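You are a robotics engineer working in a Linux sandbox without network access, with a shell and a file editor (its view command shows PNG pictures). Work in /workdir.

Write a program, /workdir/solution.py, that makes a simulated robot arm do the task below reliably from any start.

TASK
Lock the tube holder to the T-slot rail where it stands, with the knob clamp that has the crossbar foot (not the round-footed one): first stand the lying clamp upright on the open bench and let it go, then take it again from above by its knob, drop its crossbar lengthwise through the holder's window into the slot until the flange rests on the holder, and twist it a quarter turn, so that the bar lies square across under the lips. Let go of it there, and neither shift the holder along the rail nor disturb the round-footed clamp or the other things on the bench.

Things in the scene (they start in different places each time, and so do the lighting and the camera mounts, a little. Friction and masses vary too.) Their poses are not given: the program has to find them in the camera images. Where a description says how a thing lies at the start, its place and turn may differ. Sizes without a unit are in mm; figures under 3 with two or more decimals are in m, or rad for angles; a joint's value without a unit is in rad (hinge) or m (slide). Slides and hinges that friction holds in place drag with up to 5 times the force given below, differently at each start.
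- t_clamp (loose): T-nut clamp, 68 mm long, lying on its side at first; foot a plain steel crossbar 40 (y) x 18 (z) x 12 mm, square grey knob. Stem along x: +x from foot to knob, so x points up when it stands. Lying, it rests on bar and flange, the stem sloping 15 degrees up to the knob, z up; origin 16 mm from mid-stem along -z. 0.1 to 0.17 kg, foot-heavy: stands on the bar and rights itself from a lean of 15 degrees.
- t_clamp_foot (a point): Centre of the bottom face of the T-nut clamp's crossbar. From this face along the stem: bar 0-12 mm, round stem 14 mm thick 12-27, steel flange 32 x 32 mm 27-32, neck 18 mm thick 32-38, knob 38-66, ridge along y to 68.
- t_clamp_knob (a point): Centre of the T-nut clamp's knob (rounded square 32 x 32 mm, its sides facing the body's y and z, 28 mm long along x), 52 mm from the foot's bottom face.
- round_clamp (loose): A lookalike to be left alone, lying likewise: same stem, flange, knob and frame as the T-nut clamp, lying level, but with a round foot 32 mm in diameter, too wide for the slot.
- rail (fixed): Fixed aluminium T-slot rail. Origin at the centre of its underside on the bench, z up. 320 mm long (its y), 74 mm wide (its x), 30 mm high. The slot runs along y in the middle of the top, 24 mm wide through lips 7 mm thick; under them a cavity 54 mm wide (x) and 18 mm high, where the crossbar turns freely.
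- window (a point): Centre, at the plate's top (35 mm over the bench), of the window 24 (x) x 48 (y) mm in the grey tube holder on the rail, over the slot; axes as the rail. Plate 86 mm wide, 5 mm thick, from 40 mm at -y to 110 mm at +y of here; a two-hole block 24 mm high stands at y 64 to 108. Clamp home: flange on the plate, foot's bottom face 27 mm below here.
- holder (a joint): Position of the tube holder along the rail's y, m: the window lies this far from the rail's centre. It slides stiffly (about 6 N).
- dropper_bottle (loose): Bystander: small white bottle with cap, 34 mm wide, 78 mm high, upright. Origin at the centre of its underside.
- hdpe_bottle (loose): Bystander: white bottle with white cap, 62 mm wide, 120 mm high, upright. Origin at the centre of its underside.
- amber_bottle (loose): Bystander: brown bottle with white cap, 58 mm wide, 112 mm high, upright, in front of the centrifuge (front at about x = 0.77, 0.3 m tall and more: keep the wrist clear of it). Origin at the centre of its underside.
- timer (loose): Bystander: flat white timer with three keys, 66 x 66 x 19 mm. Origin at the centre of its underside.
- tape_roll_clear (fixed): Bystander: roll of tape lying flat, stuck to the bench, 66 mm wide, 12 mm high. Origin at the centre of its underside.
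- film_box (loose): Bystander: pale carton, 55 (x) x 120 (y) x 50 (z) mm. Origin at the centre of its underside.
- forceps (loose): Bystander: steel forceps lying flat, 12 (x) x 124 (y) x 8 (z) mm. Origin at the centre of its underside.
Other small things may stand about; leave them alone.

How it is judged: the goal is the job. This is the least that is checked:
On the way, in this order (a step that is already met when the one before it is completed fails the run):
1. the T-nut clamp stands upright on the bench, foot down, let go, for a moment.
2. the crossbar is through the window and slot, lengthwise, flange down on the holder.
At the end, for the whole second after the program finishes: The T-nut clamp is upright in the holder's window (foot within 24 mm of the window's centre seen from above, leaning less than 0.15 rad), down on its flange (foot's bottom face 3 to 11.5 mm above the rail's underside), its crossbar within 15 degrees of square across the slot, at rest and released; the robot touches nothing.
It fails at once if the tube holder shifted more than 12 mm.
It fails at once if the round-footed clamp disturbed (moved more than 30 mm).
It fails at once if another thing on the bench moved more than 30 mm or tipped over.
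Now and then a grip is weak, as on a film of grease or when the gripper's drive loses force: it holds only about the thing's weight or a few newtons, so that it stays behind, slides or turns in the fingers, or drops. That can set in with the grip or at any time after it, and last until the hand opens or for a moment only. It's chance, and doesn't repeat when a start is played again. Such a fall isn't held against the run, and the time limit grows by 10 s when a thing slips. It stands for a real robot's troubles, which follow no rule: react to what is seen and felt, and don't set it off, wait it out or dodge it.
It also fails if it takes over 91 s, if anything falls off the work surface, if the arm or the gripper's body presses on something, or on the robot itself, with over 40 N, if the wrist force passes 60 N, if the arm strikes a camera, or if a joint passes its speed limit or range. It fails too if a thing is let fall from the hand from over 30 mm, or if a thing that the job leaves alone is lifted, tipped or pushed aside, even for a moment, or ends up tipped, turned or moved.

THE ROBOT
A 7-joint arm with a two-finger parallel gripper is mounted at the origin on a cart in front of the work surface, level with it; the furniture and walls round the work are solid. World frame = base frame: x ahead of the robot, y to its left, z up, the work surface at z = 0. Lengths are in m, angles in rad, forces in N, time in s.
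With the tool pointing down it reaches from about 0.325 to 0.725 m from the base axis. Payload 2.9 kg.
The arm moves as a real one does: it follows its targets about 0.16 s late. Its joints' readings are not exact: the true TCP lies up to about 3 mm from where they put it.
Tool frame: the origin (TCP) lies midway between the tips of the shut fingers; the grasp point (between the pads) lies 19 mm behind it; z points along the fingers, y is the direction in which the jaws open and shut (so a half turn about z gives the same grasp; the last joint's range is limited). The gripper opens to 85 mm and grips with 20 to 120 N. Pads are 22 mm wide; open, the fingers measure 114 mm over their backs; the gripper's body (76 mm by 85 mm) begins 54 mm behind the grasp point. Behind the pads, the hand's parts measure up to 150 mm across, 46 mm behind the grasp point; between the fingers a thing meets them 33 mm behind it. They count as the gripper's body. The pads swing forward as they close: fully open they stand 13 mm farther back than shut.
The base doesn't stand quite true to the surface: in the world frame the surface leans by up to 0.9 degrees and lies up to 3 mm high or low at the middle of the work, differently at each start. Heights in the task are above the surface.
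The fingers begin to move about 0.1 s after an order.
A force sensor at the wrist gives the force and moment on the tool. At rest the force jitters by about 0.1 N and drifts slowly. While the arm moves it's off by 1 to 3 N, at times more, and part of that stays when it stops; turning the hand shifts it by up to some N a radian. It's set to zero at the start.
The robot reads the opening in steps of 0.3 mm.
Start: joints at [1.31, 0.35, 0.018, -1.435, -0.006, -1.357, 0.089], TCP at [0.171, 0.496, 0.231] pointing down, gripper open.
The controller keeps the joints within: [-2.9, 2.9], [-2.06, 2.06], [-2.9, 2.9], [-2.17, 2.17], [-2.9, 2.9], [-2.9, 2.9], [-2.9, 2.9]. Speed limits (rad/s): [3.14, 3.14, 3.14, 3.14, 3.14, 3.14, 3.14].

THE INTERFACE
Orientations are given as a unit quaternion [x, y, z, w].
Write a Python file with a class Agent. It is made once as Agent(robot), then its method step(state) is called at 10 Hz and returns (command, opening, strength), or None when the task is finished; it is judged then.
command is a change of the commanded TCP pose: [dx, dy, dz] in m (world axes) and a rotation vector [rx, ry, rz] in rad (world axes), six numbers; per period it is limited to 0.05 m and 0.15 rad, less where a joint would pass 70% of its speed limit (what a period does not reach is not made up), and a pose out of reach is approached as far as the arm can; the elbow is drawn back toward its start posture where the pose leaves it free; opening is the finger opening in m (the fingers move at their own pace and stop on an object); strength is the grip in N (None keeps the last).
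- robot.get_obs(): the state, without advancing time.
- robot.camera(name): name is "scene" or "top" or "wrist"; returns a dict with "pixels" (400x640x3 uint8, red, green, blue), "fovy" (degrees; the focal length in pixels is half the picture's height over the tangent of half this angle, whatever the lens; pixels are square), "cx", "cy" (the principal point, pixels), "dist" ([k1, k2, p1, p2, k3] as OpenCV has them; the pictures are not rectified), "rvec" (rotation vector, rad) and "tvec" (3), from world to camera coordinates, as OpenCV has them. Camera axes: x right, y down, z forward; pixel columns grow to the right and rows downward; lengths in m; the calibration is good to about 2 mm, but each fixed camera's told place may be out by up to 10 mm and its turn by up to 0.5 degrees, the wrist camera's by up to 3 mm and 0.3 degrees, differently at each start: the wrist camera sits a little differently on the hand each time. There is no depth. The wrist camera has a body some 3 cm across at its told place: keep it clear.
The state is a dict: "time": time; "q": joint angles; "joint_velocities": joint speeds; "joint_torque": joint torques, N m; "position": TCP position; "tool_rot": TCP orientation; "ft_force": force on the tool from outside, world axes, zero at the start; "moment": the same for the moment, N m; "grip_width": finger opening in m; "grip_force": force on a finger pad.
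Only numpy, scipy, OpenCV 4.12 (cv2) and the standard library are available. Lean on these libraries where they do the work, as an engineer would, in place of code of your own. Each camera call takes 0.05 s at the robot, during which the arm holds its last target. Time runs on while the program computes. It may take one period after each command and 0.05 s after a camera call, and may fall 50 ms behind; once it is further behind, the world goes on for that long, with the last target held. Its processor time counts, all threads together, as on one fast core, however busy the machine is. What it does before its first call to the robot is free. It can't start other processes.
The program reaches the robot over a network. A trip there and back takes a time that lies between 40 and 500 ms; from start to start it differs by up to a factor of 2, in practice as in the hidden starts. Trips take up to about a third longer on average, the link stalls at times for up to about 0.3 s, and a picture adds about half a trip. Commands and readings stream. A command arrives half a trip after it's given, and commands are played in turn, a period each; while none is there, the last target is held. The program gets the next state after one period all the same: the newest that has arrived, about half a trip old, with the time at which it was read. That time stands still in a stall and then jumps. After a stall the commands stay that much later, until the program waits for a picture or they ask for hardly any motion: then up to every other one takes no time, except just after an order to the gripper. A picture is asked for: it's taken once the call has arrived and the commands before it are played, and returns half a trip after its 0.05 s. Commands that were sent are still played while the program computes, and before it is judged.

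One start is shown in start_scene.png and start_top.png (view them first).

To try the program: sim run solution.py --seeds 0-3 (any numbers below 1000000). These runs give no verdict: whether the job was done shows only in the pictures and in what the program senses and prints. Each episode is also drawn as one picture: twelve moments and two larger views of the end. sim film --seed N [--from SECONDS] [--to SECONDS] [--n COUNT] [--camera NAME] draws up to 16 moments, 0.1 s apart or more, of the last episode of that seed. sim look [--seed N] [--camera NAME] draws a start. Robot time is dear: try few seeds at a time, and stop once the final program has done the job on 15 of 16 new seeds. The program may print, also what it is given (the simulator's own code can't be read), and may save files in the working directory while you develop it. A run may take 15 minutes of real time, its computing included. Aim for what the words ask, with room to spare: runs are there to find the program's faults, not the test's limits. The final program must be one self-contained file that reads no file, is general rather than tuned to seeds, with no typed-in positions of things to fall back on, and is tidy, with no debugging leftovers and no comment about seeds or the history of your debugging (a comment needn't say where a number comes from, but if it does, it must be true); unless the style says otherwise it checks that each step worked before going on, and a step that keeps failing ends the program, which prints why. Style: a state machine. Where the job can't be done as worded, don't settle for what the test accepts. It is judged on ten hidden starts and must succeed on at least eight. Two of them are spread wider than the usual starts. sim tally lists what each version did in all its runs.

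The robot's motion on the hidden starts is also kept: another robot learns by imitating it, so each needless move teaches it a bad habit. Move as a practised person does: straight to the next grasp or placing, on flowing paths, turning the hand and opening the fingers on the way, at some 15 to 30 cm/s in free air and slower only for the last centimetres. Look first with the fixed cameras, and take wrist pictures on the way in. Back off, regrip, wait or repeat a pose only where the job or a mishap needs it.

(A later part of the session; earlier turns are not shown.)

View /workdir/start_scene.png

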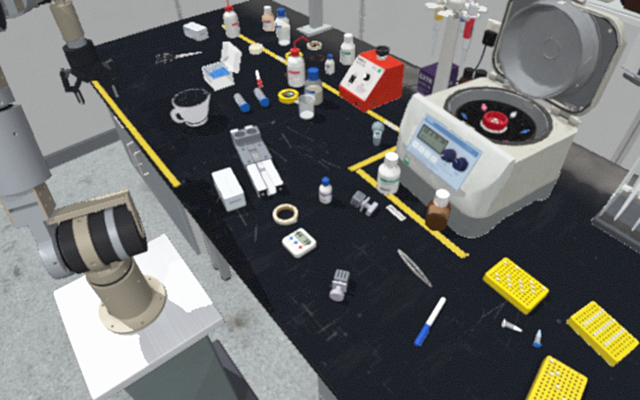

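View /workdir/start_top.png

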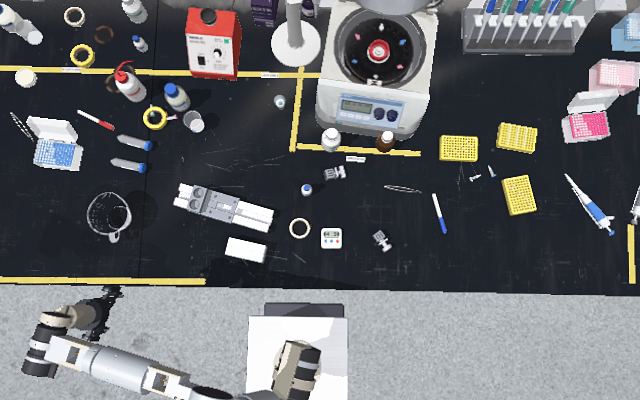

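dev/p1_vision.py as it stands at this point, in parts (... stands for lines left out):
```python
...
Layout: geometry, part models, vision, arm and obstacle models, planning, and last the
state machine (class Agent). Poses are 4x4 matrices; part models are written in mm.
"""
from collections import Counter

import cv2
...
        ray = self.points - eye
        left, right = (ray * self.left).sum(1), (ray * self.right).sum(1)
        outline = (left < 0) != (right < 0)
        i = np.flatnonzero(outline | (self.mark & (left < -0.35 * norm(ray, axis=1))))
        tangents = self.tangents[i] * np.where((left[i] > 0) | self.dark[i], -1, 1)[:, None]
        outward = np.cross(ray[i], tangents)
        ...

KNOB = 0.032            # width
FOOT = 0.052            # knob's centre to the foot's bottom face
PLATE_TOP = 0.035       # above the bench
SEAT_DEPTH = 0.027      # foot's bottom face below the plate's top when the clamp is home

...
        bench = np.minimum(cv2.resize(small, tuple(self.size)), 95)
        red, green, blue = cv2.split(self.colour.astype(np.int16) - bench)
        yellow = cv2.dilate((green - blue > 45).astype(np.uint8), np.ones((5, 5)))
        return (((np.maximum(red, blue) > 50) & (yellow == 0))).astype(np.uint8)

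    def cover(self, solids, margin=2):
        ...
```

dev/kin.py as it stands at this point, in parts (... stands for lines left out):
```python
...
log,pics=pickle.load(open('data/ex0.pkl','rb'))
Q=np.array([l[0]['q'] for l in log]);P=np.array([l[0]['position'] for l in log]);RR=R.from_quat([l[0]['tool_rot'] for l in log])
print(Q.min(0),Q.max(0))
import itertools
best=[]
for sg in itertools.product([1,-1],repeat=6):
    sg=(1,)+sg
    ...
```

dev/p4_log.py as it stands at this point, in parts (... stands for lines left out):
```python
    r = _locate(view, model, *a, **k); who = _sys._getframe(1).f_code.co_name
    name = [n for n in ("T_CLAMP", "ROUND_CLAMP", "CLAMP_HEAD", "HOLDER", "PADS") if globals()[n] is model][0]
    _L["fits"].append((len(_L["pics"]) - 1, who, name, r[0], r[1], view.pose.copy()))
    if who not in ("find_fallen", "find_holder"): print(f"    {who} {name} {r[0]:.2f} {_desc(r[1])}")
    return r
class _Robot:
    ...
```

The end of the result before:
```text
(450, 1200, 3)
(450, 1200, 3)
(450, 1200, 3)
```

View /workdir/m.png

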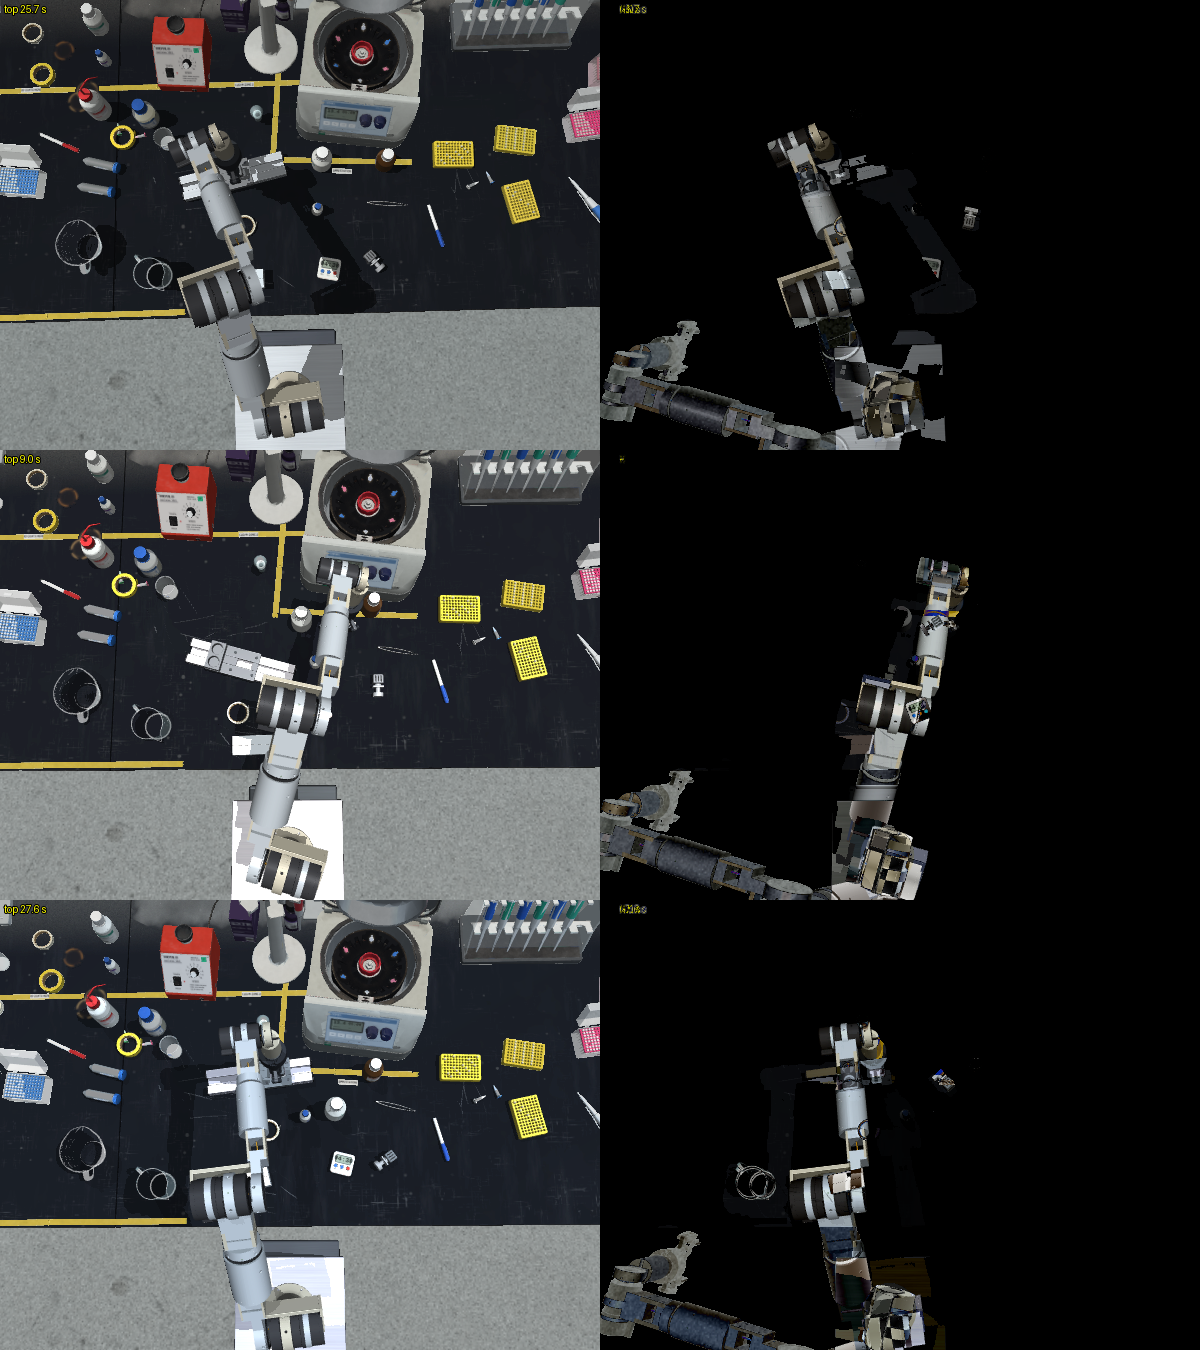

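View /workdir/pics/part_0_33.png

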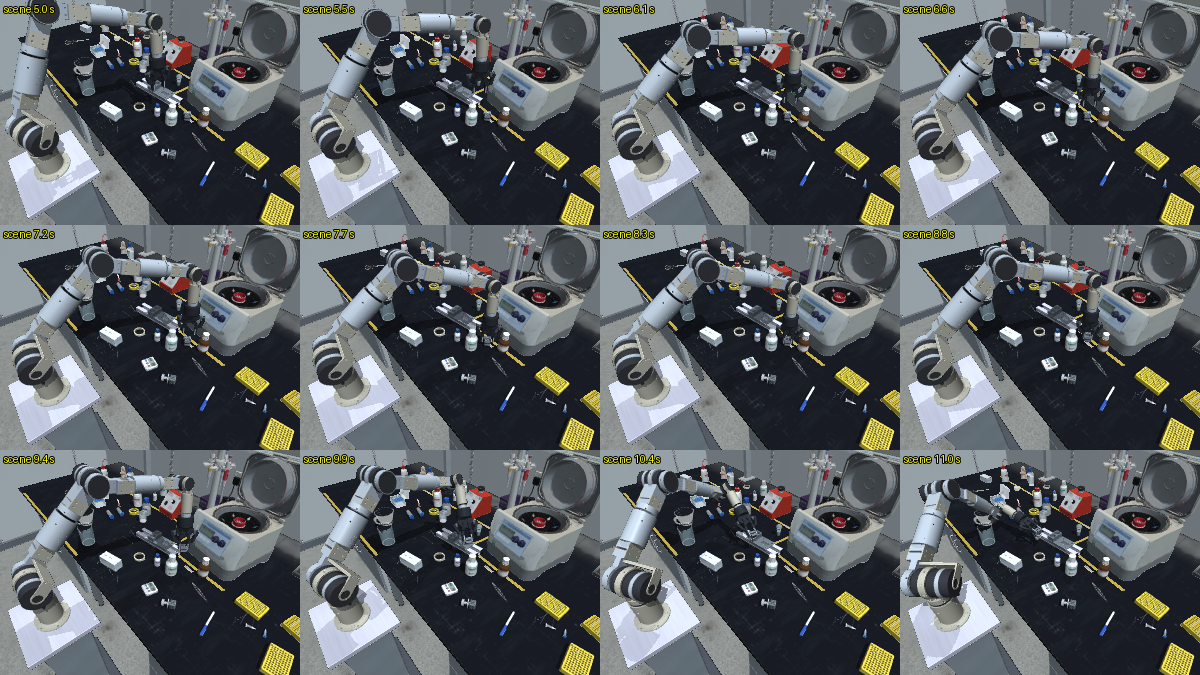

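```bash
cd /workdir; cat > dev/t7.py <<'E'
import pickle,glob,lib as S
from lib import *
from viz import *
np.set_printoptions(precision=1,suppress=True,linewidth=170)
P=dict(rb=.8,rf=1.,rk=2.3,kr=5,kh=16,kt=14,gy=8,gl=9,gw=1,gh=16.1,rz=15.5,rl=14.5,rw=2,sk=-15,sx=43,bw=40,hr=17,hx=19.5,sr=4.2,sz=.5)
def cm():
    pr=[(rectangle(-9,9,-20,20),-52,-40,P['rb'],1),(circle(7),-40,-25,0,1),(rectangle(-16,16,-16,16),-25,-20,P['rf'],1),(circle(9),-20,-14,0,1),(rounded_square(P['kh'],P['kr']),-14,P['kt'],P['rk'],1)]
    m=[(level(rectangle(-P['rw'],P['rw'],-P['rl'],P['rl']),P['rz']),UP,True)]
    for q in range(4):
        sd=turn(z=q*np.pi/2)@turn(y=np.pi/2)
        for y in(-P['gy'],0,P['gy']): m.append((apply(sd,level(rectangle(-P['gl'],P['gl'],y-P['gw'],y+P['gw']),P['gh'])),sd[:3,2],True))
    return Model(pr,m)
def hm():
    pr=[(rectangle(x,x+P['sx']-38,-40,110),P['sk'],-5,0,1) for x in(-P['sx'],38)]+[(rectangle(-43,43,-40,110),-5,0,0,1),(rectangle(-P['bw'],P['bw'],64,108),0,24,0,1)]
    m=[(level(rectangle(-12,12,-24,24),0),UP,False)]+[(level(circle(P['hr'],x,86),24),UP,True) for x in(-P['hx'],P['hx'])]+[(level(circle(P['sr'],x,y,10),P['sz']),UP,True) for x in(-27,27) for y in(-30,36)]
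    return Model(pr,m,spacing=4)
C=[];H=[]
for f in sorted(glob.glob('data/r*.pkl')):
    D=pickle.load(open(f,'rb'))
    for i,who,name,sc,p,vp in D['fits']:
        if i<3: continue
        v=View(D['pics'][i]);v.pose=vp
        if name=='T_CLAMP': C.append((v,p,who));c=p
        if name=='HOLDER': v.ignore(T_CLAMP.solids(c));H.append((v,p,who));h=p
        if who=='verify': v.ignore(CLAMP_HEAD.solids(p));H.append((v,h,who))
def ev(D,mk,pr=False):
    M=mk();r=[refine(v,M,p,[.02,.02,.02,.01,.01,.1],False,reaches=(4,3,2,2)) for v,p,w in D]
    if pr:
        for (s,p),d in zip(r,D): print(d[2],round(s,2),p[:3,3]*1e3,difference(p,d[1])*1e3)
        return [overlay(S,d[0],[(M,p)],half=150,size=900,centre=d[0].project(apply(p,[0,.03,0]))) for (s,p),d in zip(r,D)]
    return np.mean([a[0] for a in r])
for D,mk,G in((C,cm,dict(rl=[14,14.5,15],rk=[2,2.3,2.6,3],kh=[15.6,15.8,16],kr=[4,5,6],kt=[13.6,14,14.3],rz=[15,15.5,16],rw=[1.7,2,2.3],rb=[.4,.8,1.2],rf=[.6,1,1.4],gy=[7.8,8,8.2],gh=[15.9,16.1,16.3],gl=[8.7,9,9.3])),(H,hm,dict(sk=[-8,-11,-13,-15,-17,-20,-24],sx=[42,43,44],bw=[39.5,40,40.5,41],hr=[16.5,17,17.5],hx=[19,19.5,20],sr=[3.8,4.2,4.5],sz=[0,.5,1,1.5,2]))):
    for k,vs in G.items():
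        r=[]
        for v in vs: P[k]=v;r.append(ev(D,mk))
        P[k]=vs[int(np.argmax(r))];print(k,vs,np.array(r)*1e3)
    L=ev(D,mk,True)
I=cv2.imread('/tmp/f33.png');d=cv2.absdiff(I[:,:600],I[:,600:]);print('amber diff',d[150:185,362:390].max(),(d[150:185,362:390].max(2)>15).sum())
sheet(L[:4],2)
E
sed -i 's/left < -0.35 \* norm/left < -0.2 * norm/' dev/p1_vision.py; sh dev/build.sh; python3 dev/t7.py
```

View /workdir/m.png

```text
rl [14, 14.5, 15] [761.2 761.2 754.9]
rk [2, 2.3, 2.6, 3] [752.4 761.2 768.1 775.8]
kh [15.6, 15.8, 16] [754.1 770.7 775.8]
kr [4, 5, 6] [785.4 775.8 756.5]
kt [13.6, 14, 14.3] [784.8 785.4 779.8]
rz [15, 15.5, 16] [780.8 785.4 777.6]
rw [1.7, 2, 2.3] [766.  785.4 783.3]
rb [0.4, 0.8, 1.2] [784.8 785.4 782.6]
rf [0.6, 1, 1.4] [783.4 785.4 784.8]
gy [7.8, 8, 8.2] [765.4 785.4 784.9]
gh [15.9, 16.1, 16.3] [779.9 785.4 784.9]
gl [8.7, 9, 9.3] [786.  785.4 778.3]
approach 0.82 [514.  -78.   20.9] [ 0.   0.  -0.1  0.7 -1.2 -0.9]
measure_held 0.81 [552.4 -66.2  67.4] [-0.  -0.2  0.7  3.1  0.1  3.8]
regrasp 0.77 [553.2 -57.5  51.3] [-0.  -0.   0.1  1.8  1.1  0. ]
measure_held 0.71 [559.9 249.2 116.2] [-0.4  0.1 -0.4 -3.7 -3.6 -0.5]
approach 0.83 [ 676.1 -153.7   13.5] [ 0.  -0.1 -1.2 11.1  4.2 -0. ]
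approach 0.81 [ 664.7 -178.3   13.1] [ 0.2  0.2 -0.9  2.7  1.7 -4.4]
measure_held 0.75 [585.1 141.   65. ] [-0.1  0.2  0.2 -0.7 -1.4  1.3]
regrasp 0.8 [586.2 146.7  44.4] [-0.   0.3 -0.4 -1.2  3.6 -2.2]
measure_held 0.73 [707.   34.1 118.8] [ 0.1  0.   0.3 -0.5  0.3 -5.4]
approach 0.81 [ 504.9 -253.4   17.5] [ 0.   0.1 -0.4  5.6 -7.1 -3.3]
measure_held 0.8 [ 463.5 -192.5   65.1] [ 0.1  0.   0.  -1.4  0.3 -4.4]
regrasp 0.83 [ 461.9 -192.3   45.2] [-0.2  0.1 -0.3  3.3 -1.6  1.3]
measure_held 0.76 [672.6 139.8 118.2] [-0.2  0.  -0.  -1.5 -1.1 -2.9]
sk [-8, -11, -13, -15, -17, -20, -24] [496.9 503.5 517.5 525.6 528.6 529.8 526.5]
sx [42, 43, 44] [527.1 529.8 534.8]
bw [39.5, 40, 40.5, 41] [528.5 534.8 556.5 575. ]
hr [16.5, 17, 17.5] [557.1 575.  571.7]
hx [19, 19.5, 20] [574.7 575.  559.9]
sr [3.8, 4.2, 4.5] [564.3 575.  576.3]
sz [0, 0.5, 1, 1.5, 2] [574.3 576.3 577.9 575.6 572.8]
measure_holder 0.51 [557.8 251.9  37.2] [-0.9  0.3 -0.7 11.8 25.4 -0.7]
verify 0.68 [557.6 250.8  36.9] [-1.1 -0.7 -0.9  1.   7.1 -0.6]
measure_holder 0.6 [699.8  36.4  28.2] [-0.4 -0.  -0.4  1.1 32.6  7. ]
verify 0.45 [700.9  36.1  28.4] [ 0.7 -0.3 -0.3  7.3  1.8  8.3]
measure_holder 0.58 [666.8 142.3  34.1] [ -0.7   0.1  -0.4 -10.3  28.1   7.9]
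verify 0.64 [667.5 142.1  33.5] [-0.1 -0.1 -1.1  9.2  7.6  6.9]
amber diff 57 5
```

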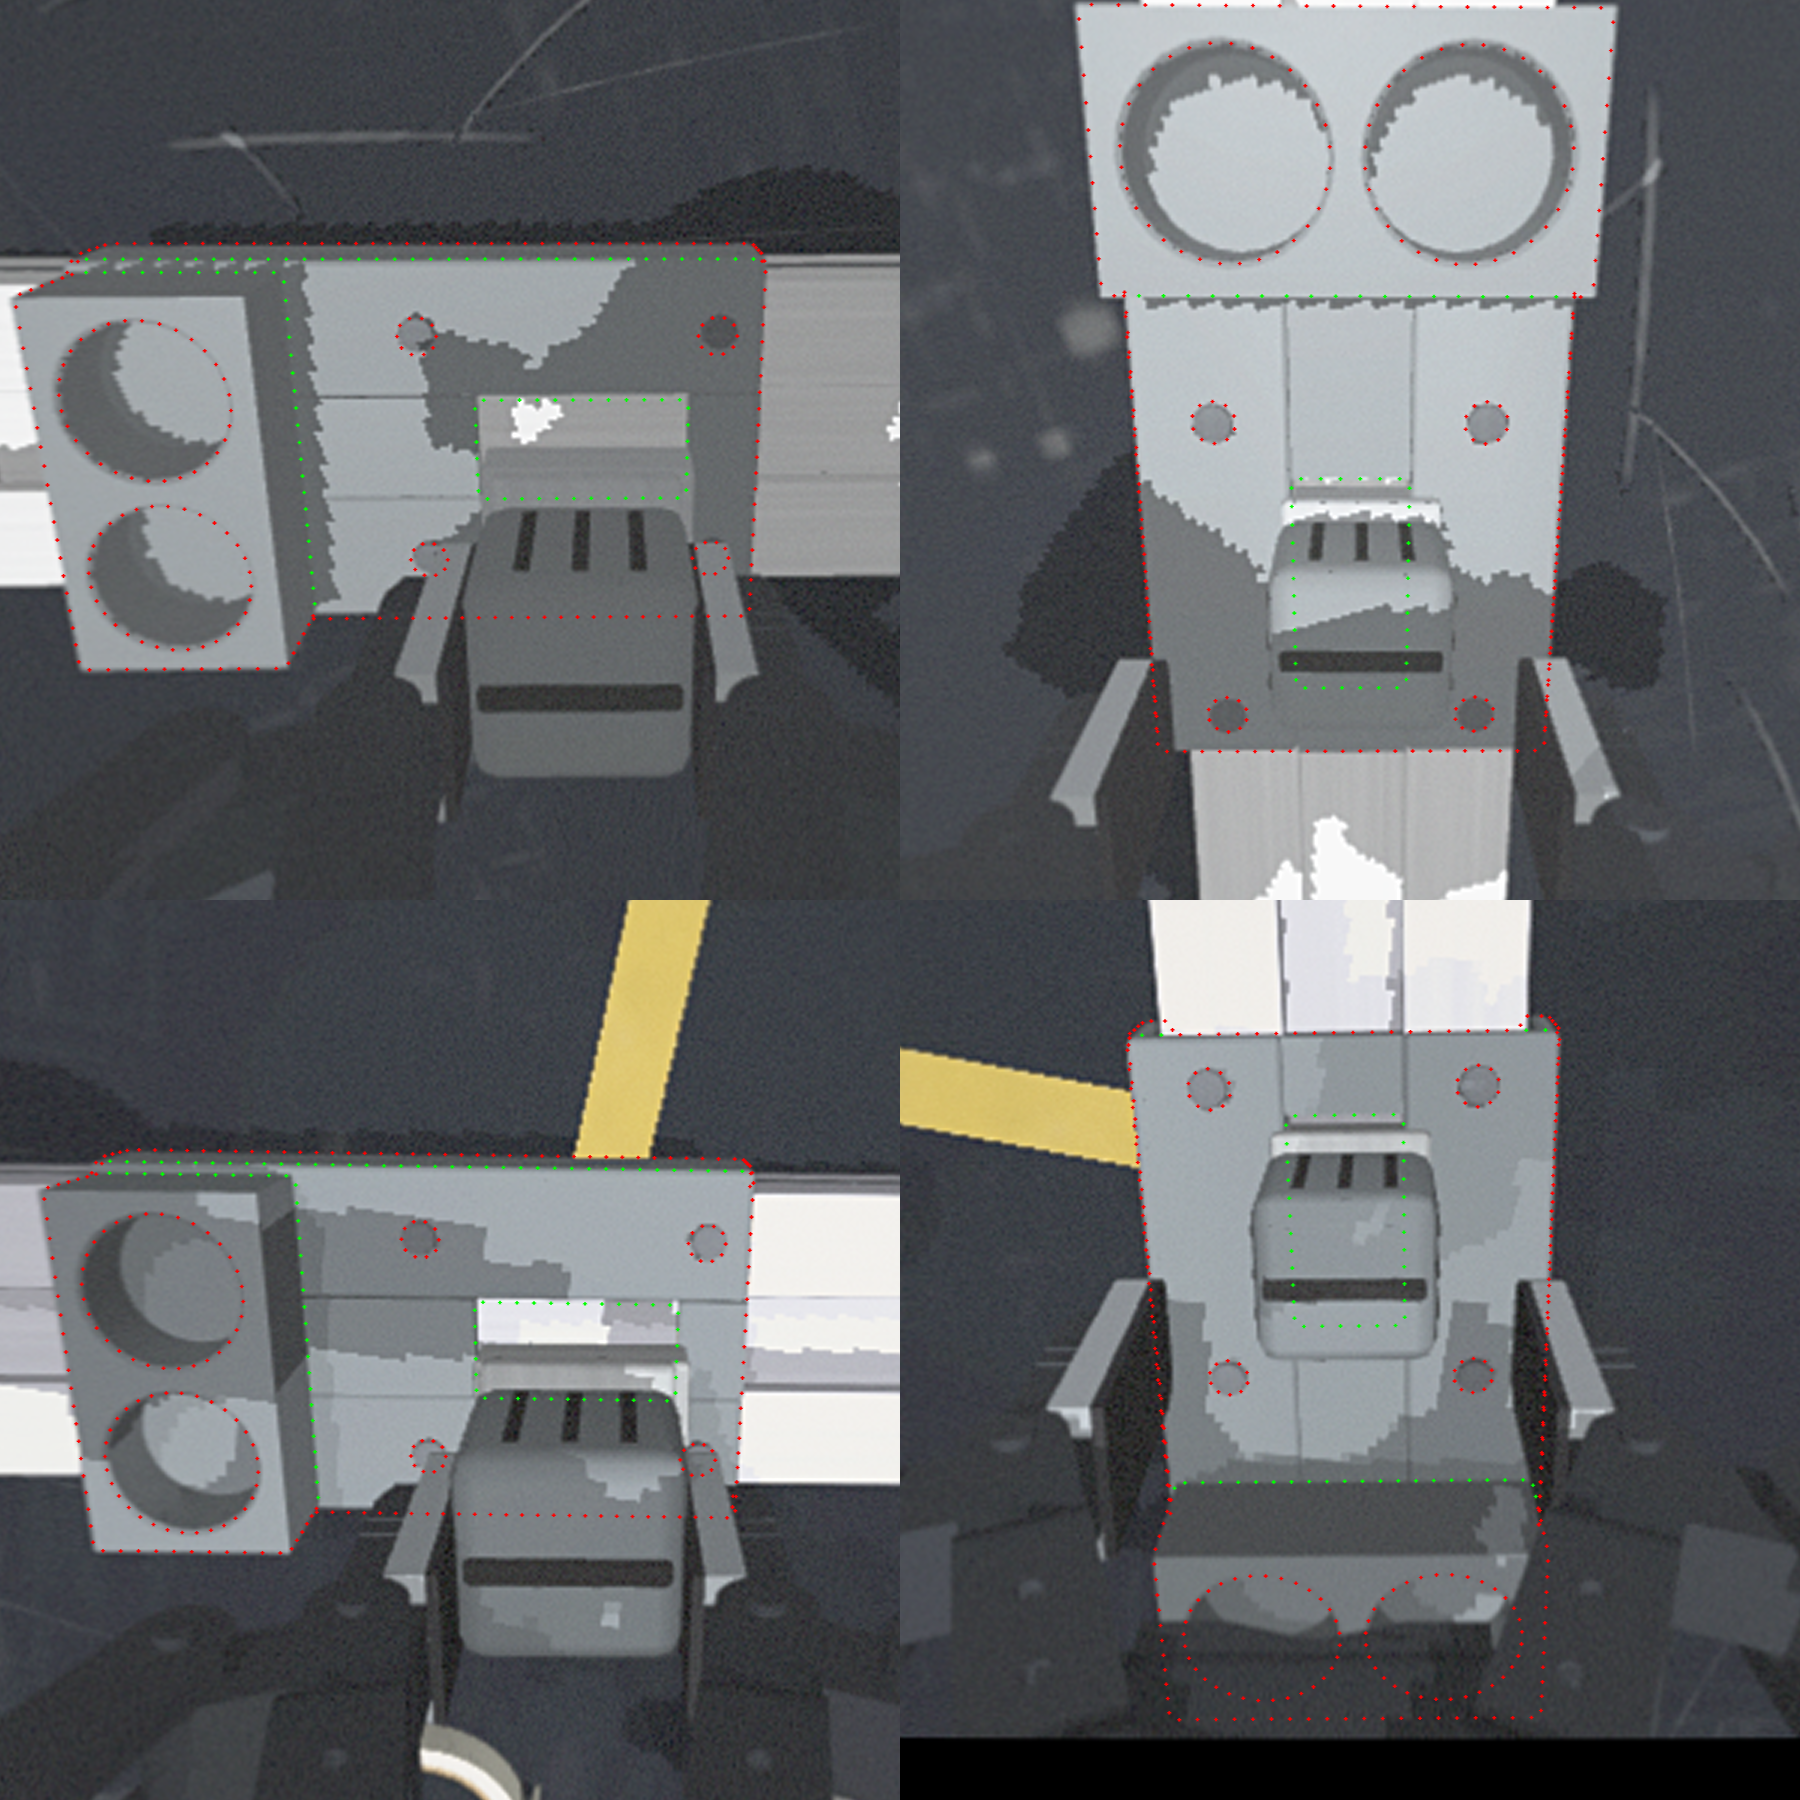

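```bash
cd /workdir; python3 - <<'E'
def rep(a,b):
    global s
    assert a in s,a
    s=s.replace(a,b)
s=open('dev/t7.py').read()
rep("bw=40,","bw=41,");rep("sx=[42,43,44],","");rep("bw=[39.5,40,40.5,41]","bw=[40.5,41,41.5]");rep("rk=2.3,kr=5","rk=3,kr=4");rep("rk=[2,2.3,2.6,3]","rk=[3,3.5,4]");rep("kr=[4,5,6]","kr=[3.5,4,4.5]");rep(".01,.01,.1]",".003,.003,.1]");rep("sr=4.2,sz=.5","sr=4.3,sz=1")
open('dev/t7.py','w').write(s)

s=open('dev/p1_vision.py').read()
rep("return (((np.maximum(red, blue) > 50) & (yellow == 0))).astype(np.uint8)","return ((np.maximum(red, blue) > 42) & (yellow == 0)).astype(np.uint8)")
open('dev/p1_vision.py','w').write(s)

s=open('dev/p2_plan.py').read()
a=s.index("    def __init__(self, top, scene, known");b=s.index("    def height(self")
s=s[:a]+'''    def __init__(self, top, scene, known, clamp):
        """known: (model, pose) of the things recognised; clamp: pose of the one to be moved."""
        self.offset = np.zeros(3)       # true place less the top camera's
        cells = self.ORIGIN + self.CELL * grid(range(self.SHAPE[0]), range(self.SHAPE[1]), [0])
        cells = cells.reshape(*self.SHAPE[:2], 3)
        solids = [solid for model, pose in known for solid in model.solids(pose)]
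        explained = [np.vstack([solid, solid * [1, 1, 0]]) for solid in solids] + T_CLAMP.solids(clamp)
        above, aside = (cv2.morphologyEx(view.foreground(), cv2.MORPH_CLOSE, np.ones((5, 5)))
                        & ~view.cover(explained, 3) for view in (top, scene))
        aside = cv2.dilate(aside, np.ones((3, 3)))

        to_clamp = norm((cells - apply(clamp, [0, 0, -0.018]))[..., :2], axis=-1)
        blobs, _ = ndimage.label(top.shows(above, cells + 0.008 * UP) & (to_clamp > 0.05))
        others = ~np.isin(blobs, [0, *blobs[0]])        # leaves out the floor before the bench
        tall = ndimage.binary_opening(others, np.ones((3, 3))) & (cells[..., 0] > self.BACK_ROW)
        tall[-1] = True
        self.to_back_row = ndimage.distance_transform_edt(~tall, sampling=self.CELL)

        # A thing not recognised is as high as both cameras allow. A wide one counts as high
        # anyway: it may be a glass, which the scene camera sees through.
        self.heights = np.zeros(self.SHAPE[:2])
        wide = (others & (to_clamp > 0.15) & (cells[..., 0] < self.BACK_ROW)).astype(np.uint8)
        for z in np.arange(0.008, 0.15, 0.008):
            self.heights[others] = z
            points = cells[others] + (z + 0.008) * UP
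            others[others.nonzero()] = top.shows(above, points) & scene.shows(aside, points)
        for contour in cv2.findContours(wide, cv2.RETR_EXTERNAL, cv2.CHAIN_APPROX_SIMPLE)[0]:
            if min(cv2.minAreaRect(contour)[1]) * self.CELL > 0.085:
                cv2.fillConvexPoly(self.heights, cv2.convexHull(contour), 0.14)
        for solid in solids:
            sides = ConvexHull(solid[:, :2]).equations
            inside = (cells[..., :2] @ sides[:, :2].T + sides[:, 2]).max(-1) < self.CELL / 3
            self.heights[inside] = np.maximum(self.heights[inside], solid[:, 2].max())
        free = self.CELL * np.maximum(np.arange(self.SHAPE[2]) - 0.5, 0) >= self.heights[..., None]
        self.field = ndimage.distance_transform_edt(free, sampling=self.CELL)

'''+s[b:]
a=s.index("    def clearance");b=s.index("# ------------------------------------------------------------------------- planning")
s=s[:a]+'''    def gaps(self, poses, spheres):
        """Gap between each sphere and anything else, for each tool pose."""
        centres = spheres[:, :3] @ np.swapaxes(poses[..., :3, :3], -1, -2) + poses[..., None, :3, 3]
        bench = np.where(spheres[:, 2] < -0.06, centres[..., 2] - self.offset[2], np.inf)
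        return np.minimum(self.distance(centres), bench) - spheres[:, 3]

    def clearance(self, poses, spheres):
        return self.gaps(poses, spheres).min(-1)


'''+s[b:]
rep("(0, 0, -313, 70)","(0, 0, -313, 78)")
rep("ends = obstacles.clearance(","ends = obstacles.gaps(")
rep("point[:2], axis=1)\n","point[:2], axis=1)[:, None]\n")
rep("lack = (np.minimum(wanted, room) - obstacles.clearance(path, spheres)).max()","lack = norm(np.maximum(np.minimum(wanted, room) - obstacles.gaps(path, spheres), 0).max(0))")
rep("if lack <= 0:","if lack < 0.002:")
rep("    return 6 * np.maximum(1 - clearance / room, 0) ** 2","    return 6 * np.maximum(1 - clearance / room, 0) ** 2 + 600 * np.maximum(0.01 - clearance, 0)")
a=s.index("def side_grasp");b=s.index("def plan_stand")
s=s[:a]+'''def side_grasp(clamp, slant, flip, skew, roll):
    """Tool pose in a lying clamp's frame: jaws level on the knob, `slant` from the stem.

    In a tight place the jaws come in a little skewed or rolled, and square the knob as they
    close. Gives the pose before and after they have closed.
    """
    quarters = [turn(z=k * np.pi / 2) for k in range(4)]
    side = min(quarters, key=lambda quarter: (clamp @ quarter)[2, 0])
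    knob_height = -(T_CLAMP.face_points @ clamp[2, :3]).min()
    depth = min(knob_height - 0.011, 0.012) - 0.02 * abs(roll)
    aimed = side @ turn(y=-slant) @ turn(z=flip) @ DOWN
    return turn(*skew * clamp[2, :3]) @ aimed @ turn(x=roll) @ shift(z=depth), aimed @ shift(z=depth)


'''+s[b:]
rep("lift=0.035, choices=5):","lift=0.035, choices=5, least=0.004):")
rep("cost[clearance < 0.008]","cost[clearance < least]");rep("tightest < 0.008","tightest < least")
a=s.index("def plan_pick");b=s.index("def plan_from_above")
s=s[:a]+'''def plan_pick(obstacles, joints, tool, clamp, holder, bench):
    """Choose the grasp on a lying clamp; gives (path to look at it, grasp settings) or None."""
    here, spheres, options = coordinates(tool), hand_spheres(PICK_OPENING), []
    backs = np.array([shift(z=-back) for back in np.arange(8) * 0.02])
    choices = itertools.product(rad(np.arange(35, 76, 5)), (0, np.pi), rad(span(24, 12)), rad(span(6, 6)))
    for settings in choices:
        slant, _, skew, roll = settings
        line = clamp @ side_grasp(clamp, *settings)[0] @ backs
        clearance = obstacles.clearance(line, spheres)
        # The look is taken from where the fixed cameras' error can do no harm.
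        look = next((i for i in range(3, len(line)) if clearance[i] > 0.03), 3 + clearance[3:].argmax())
        tightest = clearance[:look + 1].min()
        if reachable(line[[0, look]]).all() and tightest > 0:
            cost = (0.5 * travel_time(coordinates(line[look]) - here) + crowding(tightest)
                    + crowding(clearance[look]) + 1.5 * (slant - rad(48)) ** 2 + 3 * abs(skew) + 12 * abs(roll))
            options.append((-cost, settings, line[look], line[0]))
    refused = Counter()
    for _, settings, look, grasp in best_first(options):
        if refused[settings[:2]] == 2:
            continue
        path = transfer(obstacles, tool, look, spheres, room=0.04)
        there = rehearse(joints, np.r_[path, route([look, grasp], 0.15)])
        held = inv(side_grasp(clamp, *settings)[1])
        if there is not None and plan_stand(obstacles, there, grasp, held, holder, bench,
                                            choices=1, least=0.012) is not None:
            return path, settings
        refused[settings[:2]] += 1
    return None


'''+s[b:]
rep("key=lambda goal: abs(coordinates(goal)[3] - 0.8 * coordinates(tool)[3])","key=lambda goal: abs(coordinates(goal)[3])")
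open('dev/p2_plan.py','w').write(s)
s=open('dev/p1_vision.py').read();rep("from collections","import itertools\nfrom collections");open('dev/p1_vision.py','w').write(s)

s=open('dev/p3_agent.py').read()
rep("GRIP = 60.0","GRIP = 50.0")
a=s.index("        found = find_holder");b=s.index("    def pick")
s=s[:a]+'''        found = find_holder(top, scene)
        poses = find_clamps(top, scene, found[1]) if found else []
        if not poses:
            self.note(f"the fixed cameras don't show the {'clamp' if found else 'holder'}")
            yield from self.wait(1)
            return self.survey
        self.rail, self.holder = found
        known = [(RAIL, self.rail), (HOLDER, self.holder)] + find_bottles(top, scene)
        self.candidates = ((pose, Obstacles(top, scene, known, pose)) for pose in poses)
        return self.approach

    def approach(self):
        """Go to where the lying clamp can be taken, and check it with the wrist camera."""
        if not self.confirmed:
            self.clamp, self.obstacles = next(self.candidates, (None, None))
            if self.clamp is None:
                raise Failure("found no T-nut clamp that the hand can get at")
        plan = plan_pick(self.obstacles, self.state["q"], self.target, self.clamp, self.holder, self.bench)
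        if plan is None:
            self.note("no room to take the clamp without touching something else")
            return self.approach
        path, self.grasp_settings = plan
        self.opening = PICK_OPENING
        yield from self.follow(path)
        expected, clamp = self.clamp, self.measure_lying(self.look())
        if clamp is None and self.confirmed:
            raise Mishap("the clamp is not where it was")
        if clamp is None:
            self.note("that is not the T-nut clamp")
            return self.approach
        if not self.confirmed:
            self.confirmed, self.bench = True, clamp[2, 3] - LYING[2, 3]
            self.obstacles.offset = apply(clamp, MIDDLE) - apply(expected, MIDDLE)
            self.rail, self.holder = shift(*self.obstacles.offset) @ [self.rail, self.holder]
        self.clamp = clamp
        return self.pick if clamp[:3, 2] @ expected[:3, 2] > np.cos(rad(15)) else self.approach

'''+s[b:]
rep("self.candidates = []                            #","self.candidates = None                          #")
rep("(yield from self.look())","self.look()");rep("yield from self.look()","self.look()")
rep("        view = yield from self.look(settle=2)\n","        yield from self.wait(1)\n        view = self.look()\n")
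rep('''    def look(self, settle=1):
        yield from self.wait(settle)
''','''    def look(self):
''')
rep("yield from self.check_grip()","self.check_grip()");rep("                yield from self.wait(2)\n                raise","                raise")
rep('state, visits, reason = self.survey, Counter(), "no progress"','state, visits = self.survey, Counter()')
rep("{reason}","{self.trouble}")
rep('''                print(f"{self.state['time']:.1f} s, {name}: {mishap}")
                state, reason = self.recover, str(mishap)
''','''                self.note(str(mishap))
                state = self.recover
''')
rep("    # States\n",'''    def note(self, trouble):
        self.trouble = trouble
        print(f"{self.state['time']:.1f} s: {trouble}")

    # States
''')
rep("        self.machine =","        self.trouble = None\n        self.machine =")
for t in("The clamp has","Felt no","The crossbar caught"): rep('print("'+t,'self.note("'+t[0].lower()+t[1:])
rep('print(f"The crossbar is','self.note(f"the crossbar is')
rep('''        if not self.has_stood:
            yield from self.follow(route([self.target, shift(z=0.04) @ self.target], 0.1))
            return self.turn_upright
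        return self.twist if self.seated(clamp) else self.carry
''','''        if self.has_stood and self.seated(clamp):
            return self.twist
        if not on_bench:
            yield from self.follow(route([self.target, shift(z=0.035) @ self.target], 0.05))
        return self.carry if self.has_stood else self.turn_upright
''')
rep('''@ entry], 0.08))
''','''@ entry], 0.08))
            yield from self.come_to_rest()
''')
rep('''        path = plan_twist(self.obstacles, self.state["q"], self.target, self.target @ self.held, self.holder)
''','''        """Take the load off the flange, so that it doesn't drag on the holder, and turn."""
        yield self.command(shift(z=0.001) @ self.target)
        path = plan_twist(self.obstacles, self.state["q"], self.target, self.target @ self.held, self.holder)
''')
a=s.index('        if self.held is not None and self.state["grip_width"] > 0.01');b=s.index("            if clamp is not None:\n                break")
s=s[:a]+'''        held, self.held = self.held, None
        yield from self.come_to_rest()
        if held is not None and self.state["grip_width"] > 0.01:
            yield from self.put_down()
        self.opening = PICK_OPENING
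        bearing = heading(self.clamp[:3, 3])
        yaw = np.clip(coordinates(self.target)[3], bearing - 2.3, bearing + 2.3)
        for aside in ((0, 0), (-0.14, 0), (0.14, 0), (0, 0.18), (0, -0.18)):
            place = (shift(*self.clamp[:3, 3]) @ turn(z=yaw) @ shift(*aside))[:2, 3]
            place *= np.clip(norm(place), 0.38, 0.66) / norm(place)
            above = shift(*place, 0.16) @ turn(z=yaw) @ DOWN
            lift = np.clip(above[2, 3] - self.target[2, 3], 0, 0.06)
            yield from self.follow(transfer(self.obstacles, self.target, above,
                                            hand_spheres(self.opening), lift, drop=0))
            clamp = self.find_fallen(self.look())
'''+s[b:]
rep('''    def check_grip(self):
''','''    def come_to_rest(self):
        """Let the arm stop, and take its pose as the target if it has not kept up."""
        yield from self.wait(4)
        for _ in range(10):
            if norm(difference(self.tool(), self.target)[:3]) < 0.004:
                return
            yield from self.wait(1)
        self.target = self.tool()

    def check_grip(self):
''')
a=s.index("        rest = [self.state");b=s.index("    def close(")
s=s[:a]+'''        forces = deque([self.state["ft_force"][2]] * 5, maxlen=9)
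        for pose in [*path, *[path[-1]] * 5]:
            yield self.command(pose)
            self.check_grip()
            forces.append(self.state["ft_force"][2])
            limit, time = np.median(forces) + TOUCH_FORCE, self.state["time"]
            if forces[-1] > limit:
                resting = shift(z=self.state["position"][2] - pose[2, 3]) @ pose
                while self.state["time"] < time + PERIOD / 2:
                    yield self.command(resting)
                if self.state["ft_force"][2] > limit:
                    return True
        return False

'''+s[b:]
rep('''    def measure_held(self''','''    def measure_lying(self, view):
        """Pose of the lying clamp near where it is expected; None if no T-nut clamp is there."""
        on_bench = not self.over_rail(self.clamp)
        tip = 0.05 if self.confirmed else 0.008
        slack = [0.03, 0.03, 0.003, tip, tip, 1]
        for angles, places in ((span(16, 8), patch(0.033, 0.0015)), (span(180, 10), patch(0.06, 0.002))):
            score, clamp = locate(view, T_CLAMP, turned(self.clamp, rad(angles)), places, slack, on_bench)
            if score > (SEEN if on_bench else 0.8 * SEEN) and score > self.as_round(view, clamp):
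                return clamp
        return None

    def as_round(self, view, clamp):
        """How well the round-footed clamp would explain the edges about a pose."""
        guess = shift(*clamp[:2, 3], self.bench) @ turn(z=heading(clamp[:3, 2])) @ LYING_LEVEL
        return locate(view, ROUND_CLAMP, turned(guess, rad(span(8, 8))), patch(0.012, 0.0015),
                      [0.03, 0.03, 0.003, 0.008, 0.008, 1])[0]

    def measure_held(self''')
rep("score >= refine(view, ROUND_CLAMP, clamp, slack, len(floors) == 1)[0]","score > self.as_round(view, clamp)")
rep('''        return norm(foot[:2]) < 0.018 and foot[2] < 0.004 - SEAT_DEPTH and lean(clamp) < 0.1''','''        across = abs(clamp[:3, 1] @ self.holder[:3, 0]) > 0.5       # only possible under the lips
        low = foot[2] + SEAT_DEPTH < (0.012 if across else 0.004)
        return norm(foot[:2]) < 0.018 and low and lean(clamp) < 0.1''')
open('dev/p3_agent.py','w').write(s)
s=open('dev/p1_vision.py').read();rep("import Counter","import Counter, deque");rep("PLATE_TOP = 0.035 ","MIDDLE = (0, 0, -0.018)     # of the clamp's length\nPLATE_TOP = 0.035 ");open('dev/p1_vision.py','w').write(s)
s=open('dev/p2_plan.py').read();rep("[0, 0, -0.018]","MIDDLE");open('dev/p2_plan.py','w').write(s)
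s=open('dev/t6.py').read();rep("tool,c,h)","tool,c,h,0)");rep("h,0,.05)","h,0)");open('dev/t6.py','w').write(s)
s=open('dev/p4_log.py').read();rep('"find_holder")','"find_holder", "calibrate") and _sys._getframe(2).f_code.co_name != "find_fallen"');open('dev/p4_log.py','w').write(s)
E
sh dev/build.sh; python3 dev/t7.py; python3 dev/t6.py
```

View /workdir/m.png

```text
rl [14, 14.5, 15] [779.7 780.4 774.2]
rk [3, 3.5, 4] [780.4 784.8 789.2]
kh [15.6, 15.8, 16] [767.3 783.  789.2]
kr [3.5, 4, 4.5] [790.5 789.2 785.9]
kt [13.6, 14, 14.3] [787.5 790.5 790.8]
rz [15, 15.5, 16] [787.3 790.8 786.8]
rw [1.7, 2, 2.3] [771.  790.8 789.1]
rb [0.4, 0.8, 1.2] [790.1 790.8 790.6]
rf [0.6, 1, 1.4] [787.9 790.8 792.4]
gy [7.8, 8, 8.2] [772.9 792.4 796.1]
gh [15.9, 16.1, 16.3] [796.3 796.1 793.8]
gl [8.7, 9, 9.3] [795.8 796.3 788.6]
approach 0.84 [514.1 -78.2  20.7] [ 0.1 -0.2 -0.3  0.1 -0.3 -0.5]
measure_held 0.81 [552.3 -66.2  67.2] [-0.1 -0.2  0.5 -0.1  0.4  3.6]
regrasp 0.8 [553.2 -57.5  51.3] [-0.  -0.   0.1  0.4  0.5 -1. ]
measure_held 0.73 [560.1 249.2 116.3] [-0.2  0.1 -0.3 -0.7 -0.6 -0.3]
approach 0.82 [ 676.1 -153.7   13.5] [ 0.  -0.1 -1.2  1.2  0.3  0.4]
approach 0.81 [ 664.7 -178.4   13.4] [ 0.2  0.1 -0.7  0.3  0.4 -3.3]
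measure_held 0.75 [585.1 140.8  64.7] [ 0.  -0.  -0.  -0.4 -0.4  0.7]
regrasp 0.8 [586.2 146.5  44.5] [-0.   0.2 -0.2 -0.3  1.1 -3.2]
measure_held 0.75 [706.9  34.1 118.5] [-0.1  0.  -0.  -0.  -0.3 -3.2]
approach 0.81 [ 505.  -253.5   17.2] [ 0.1 -0.  -0.7  0.9 -1.  -1.5]
measure_held 0.82 [ 463.1 -192.4   64.9] [-0.3  0.2 -0.2 -0.3  0.1 -2.3]
regrasp 0.81 [ 461.9 -192.2   45. ] [-0.2  0.1 -0.5  0.6 -0.5  1.5]
measure_held 0.79 [672.6 139.7 118.2] [-0.2  0.  -0.1 -0.4 -0.1 -2.7]
sk [-8, -11, -13, -15, -17, -20, -24] [534.4 530.6 547.2 559.9 566.8 568.6 556.4]
bw [40.5, 41, 41.5] [542.5 568.6 576.6]
hr [16.5, 17, 17.5] [555.5 576.6 573.1]
hx [19, 19.5, 20] [577.8 576.6 558.5]
sr [3.8, 4.2, 4.5] [559.3 576.2 577.9]
sz [0, 0.5, 1, 1.5, 2] [575.  578.2 577.9 577.2 572.5]
measure_holder 0.53 [558.4 251.7  37.5] [-0.4  0.2 -0.4  0.6  0.6  2.8]
verify 0.68 [557.6 250.8  37. ] [-1.1 -0.7 -0.9 -1.3  1.6 -1.5]
measure_holder 0.6 [700.   36.5  28.4] [-0.2  0.1 -0.2 -0.2 -0.   8.8]
verify 0.42 [700.8  36.   28.7] [ 0.6 -0.3  0.1  1.8  0.7 10.5]
measure_holder 0.6 [667.1 142.3  34.1] [-0.4  0.1 -0.5 -0.4 -0.1  7.8]
verify 0.64 [667.5 141.9  33.8] [ 0.  -0.3 -0.7  2.1  0.6  7.9]
amber diff 57 5
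Traceback (most recent call last):
  File "/workdir/dev/t6.py", line 9, in <module>
    ob=Obstacles(top,sc,[(RAIL,rail),(HOLDER,h)]+bt,c); t1=time.process_time()
  File "/workdir/dev/lib.py", line 604, in __init__
    blobs, _ = ndimage.label(top.shows(above, cells + 0.008 * UP) & (to_clamp > 0.05))
                             ^^^^^^^^^
AttributeError: 'View' object has no attribute 'shows'
```

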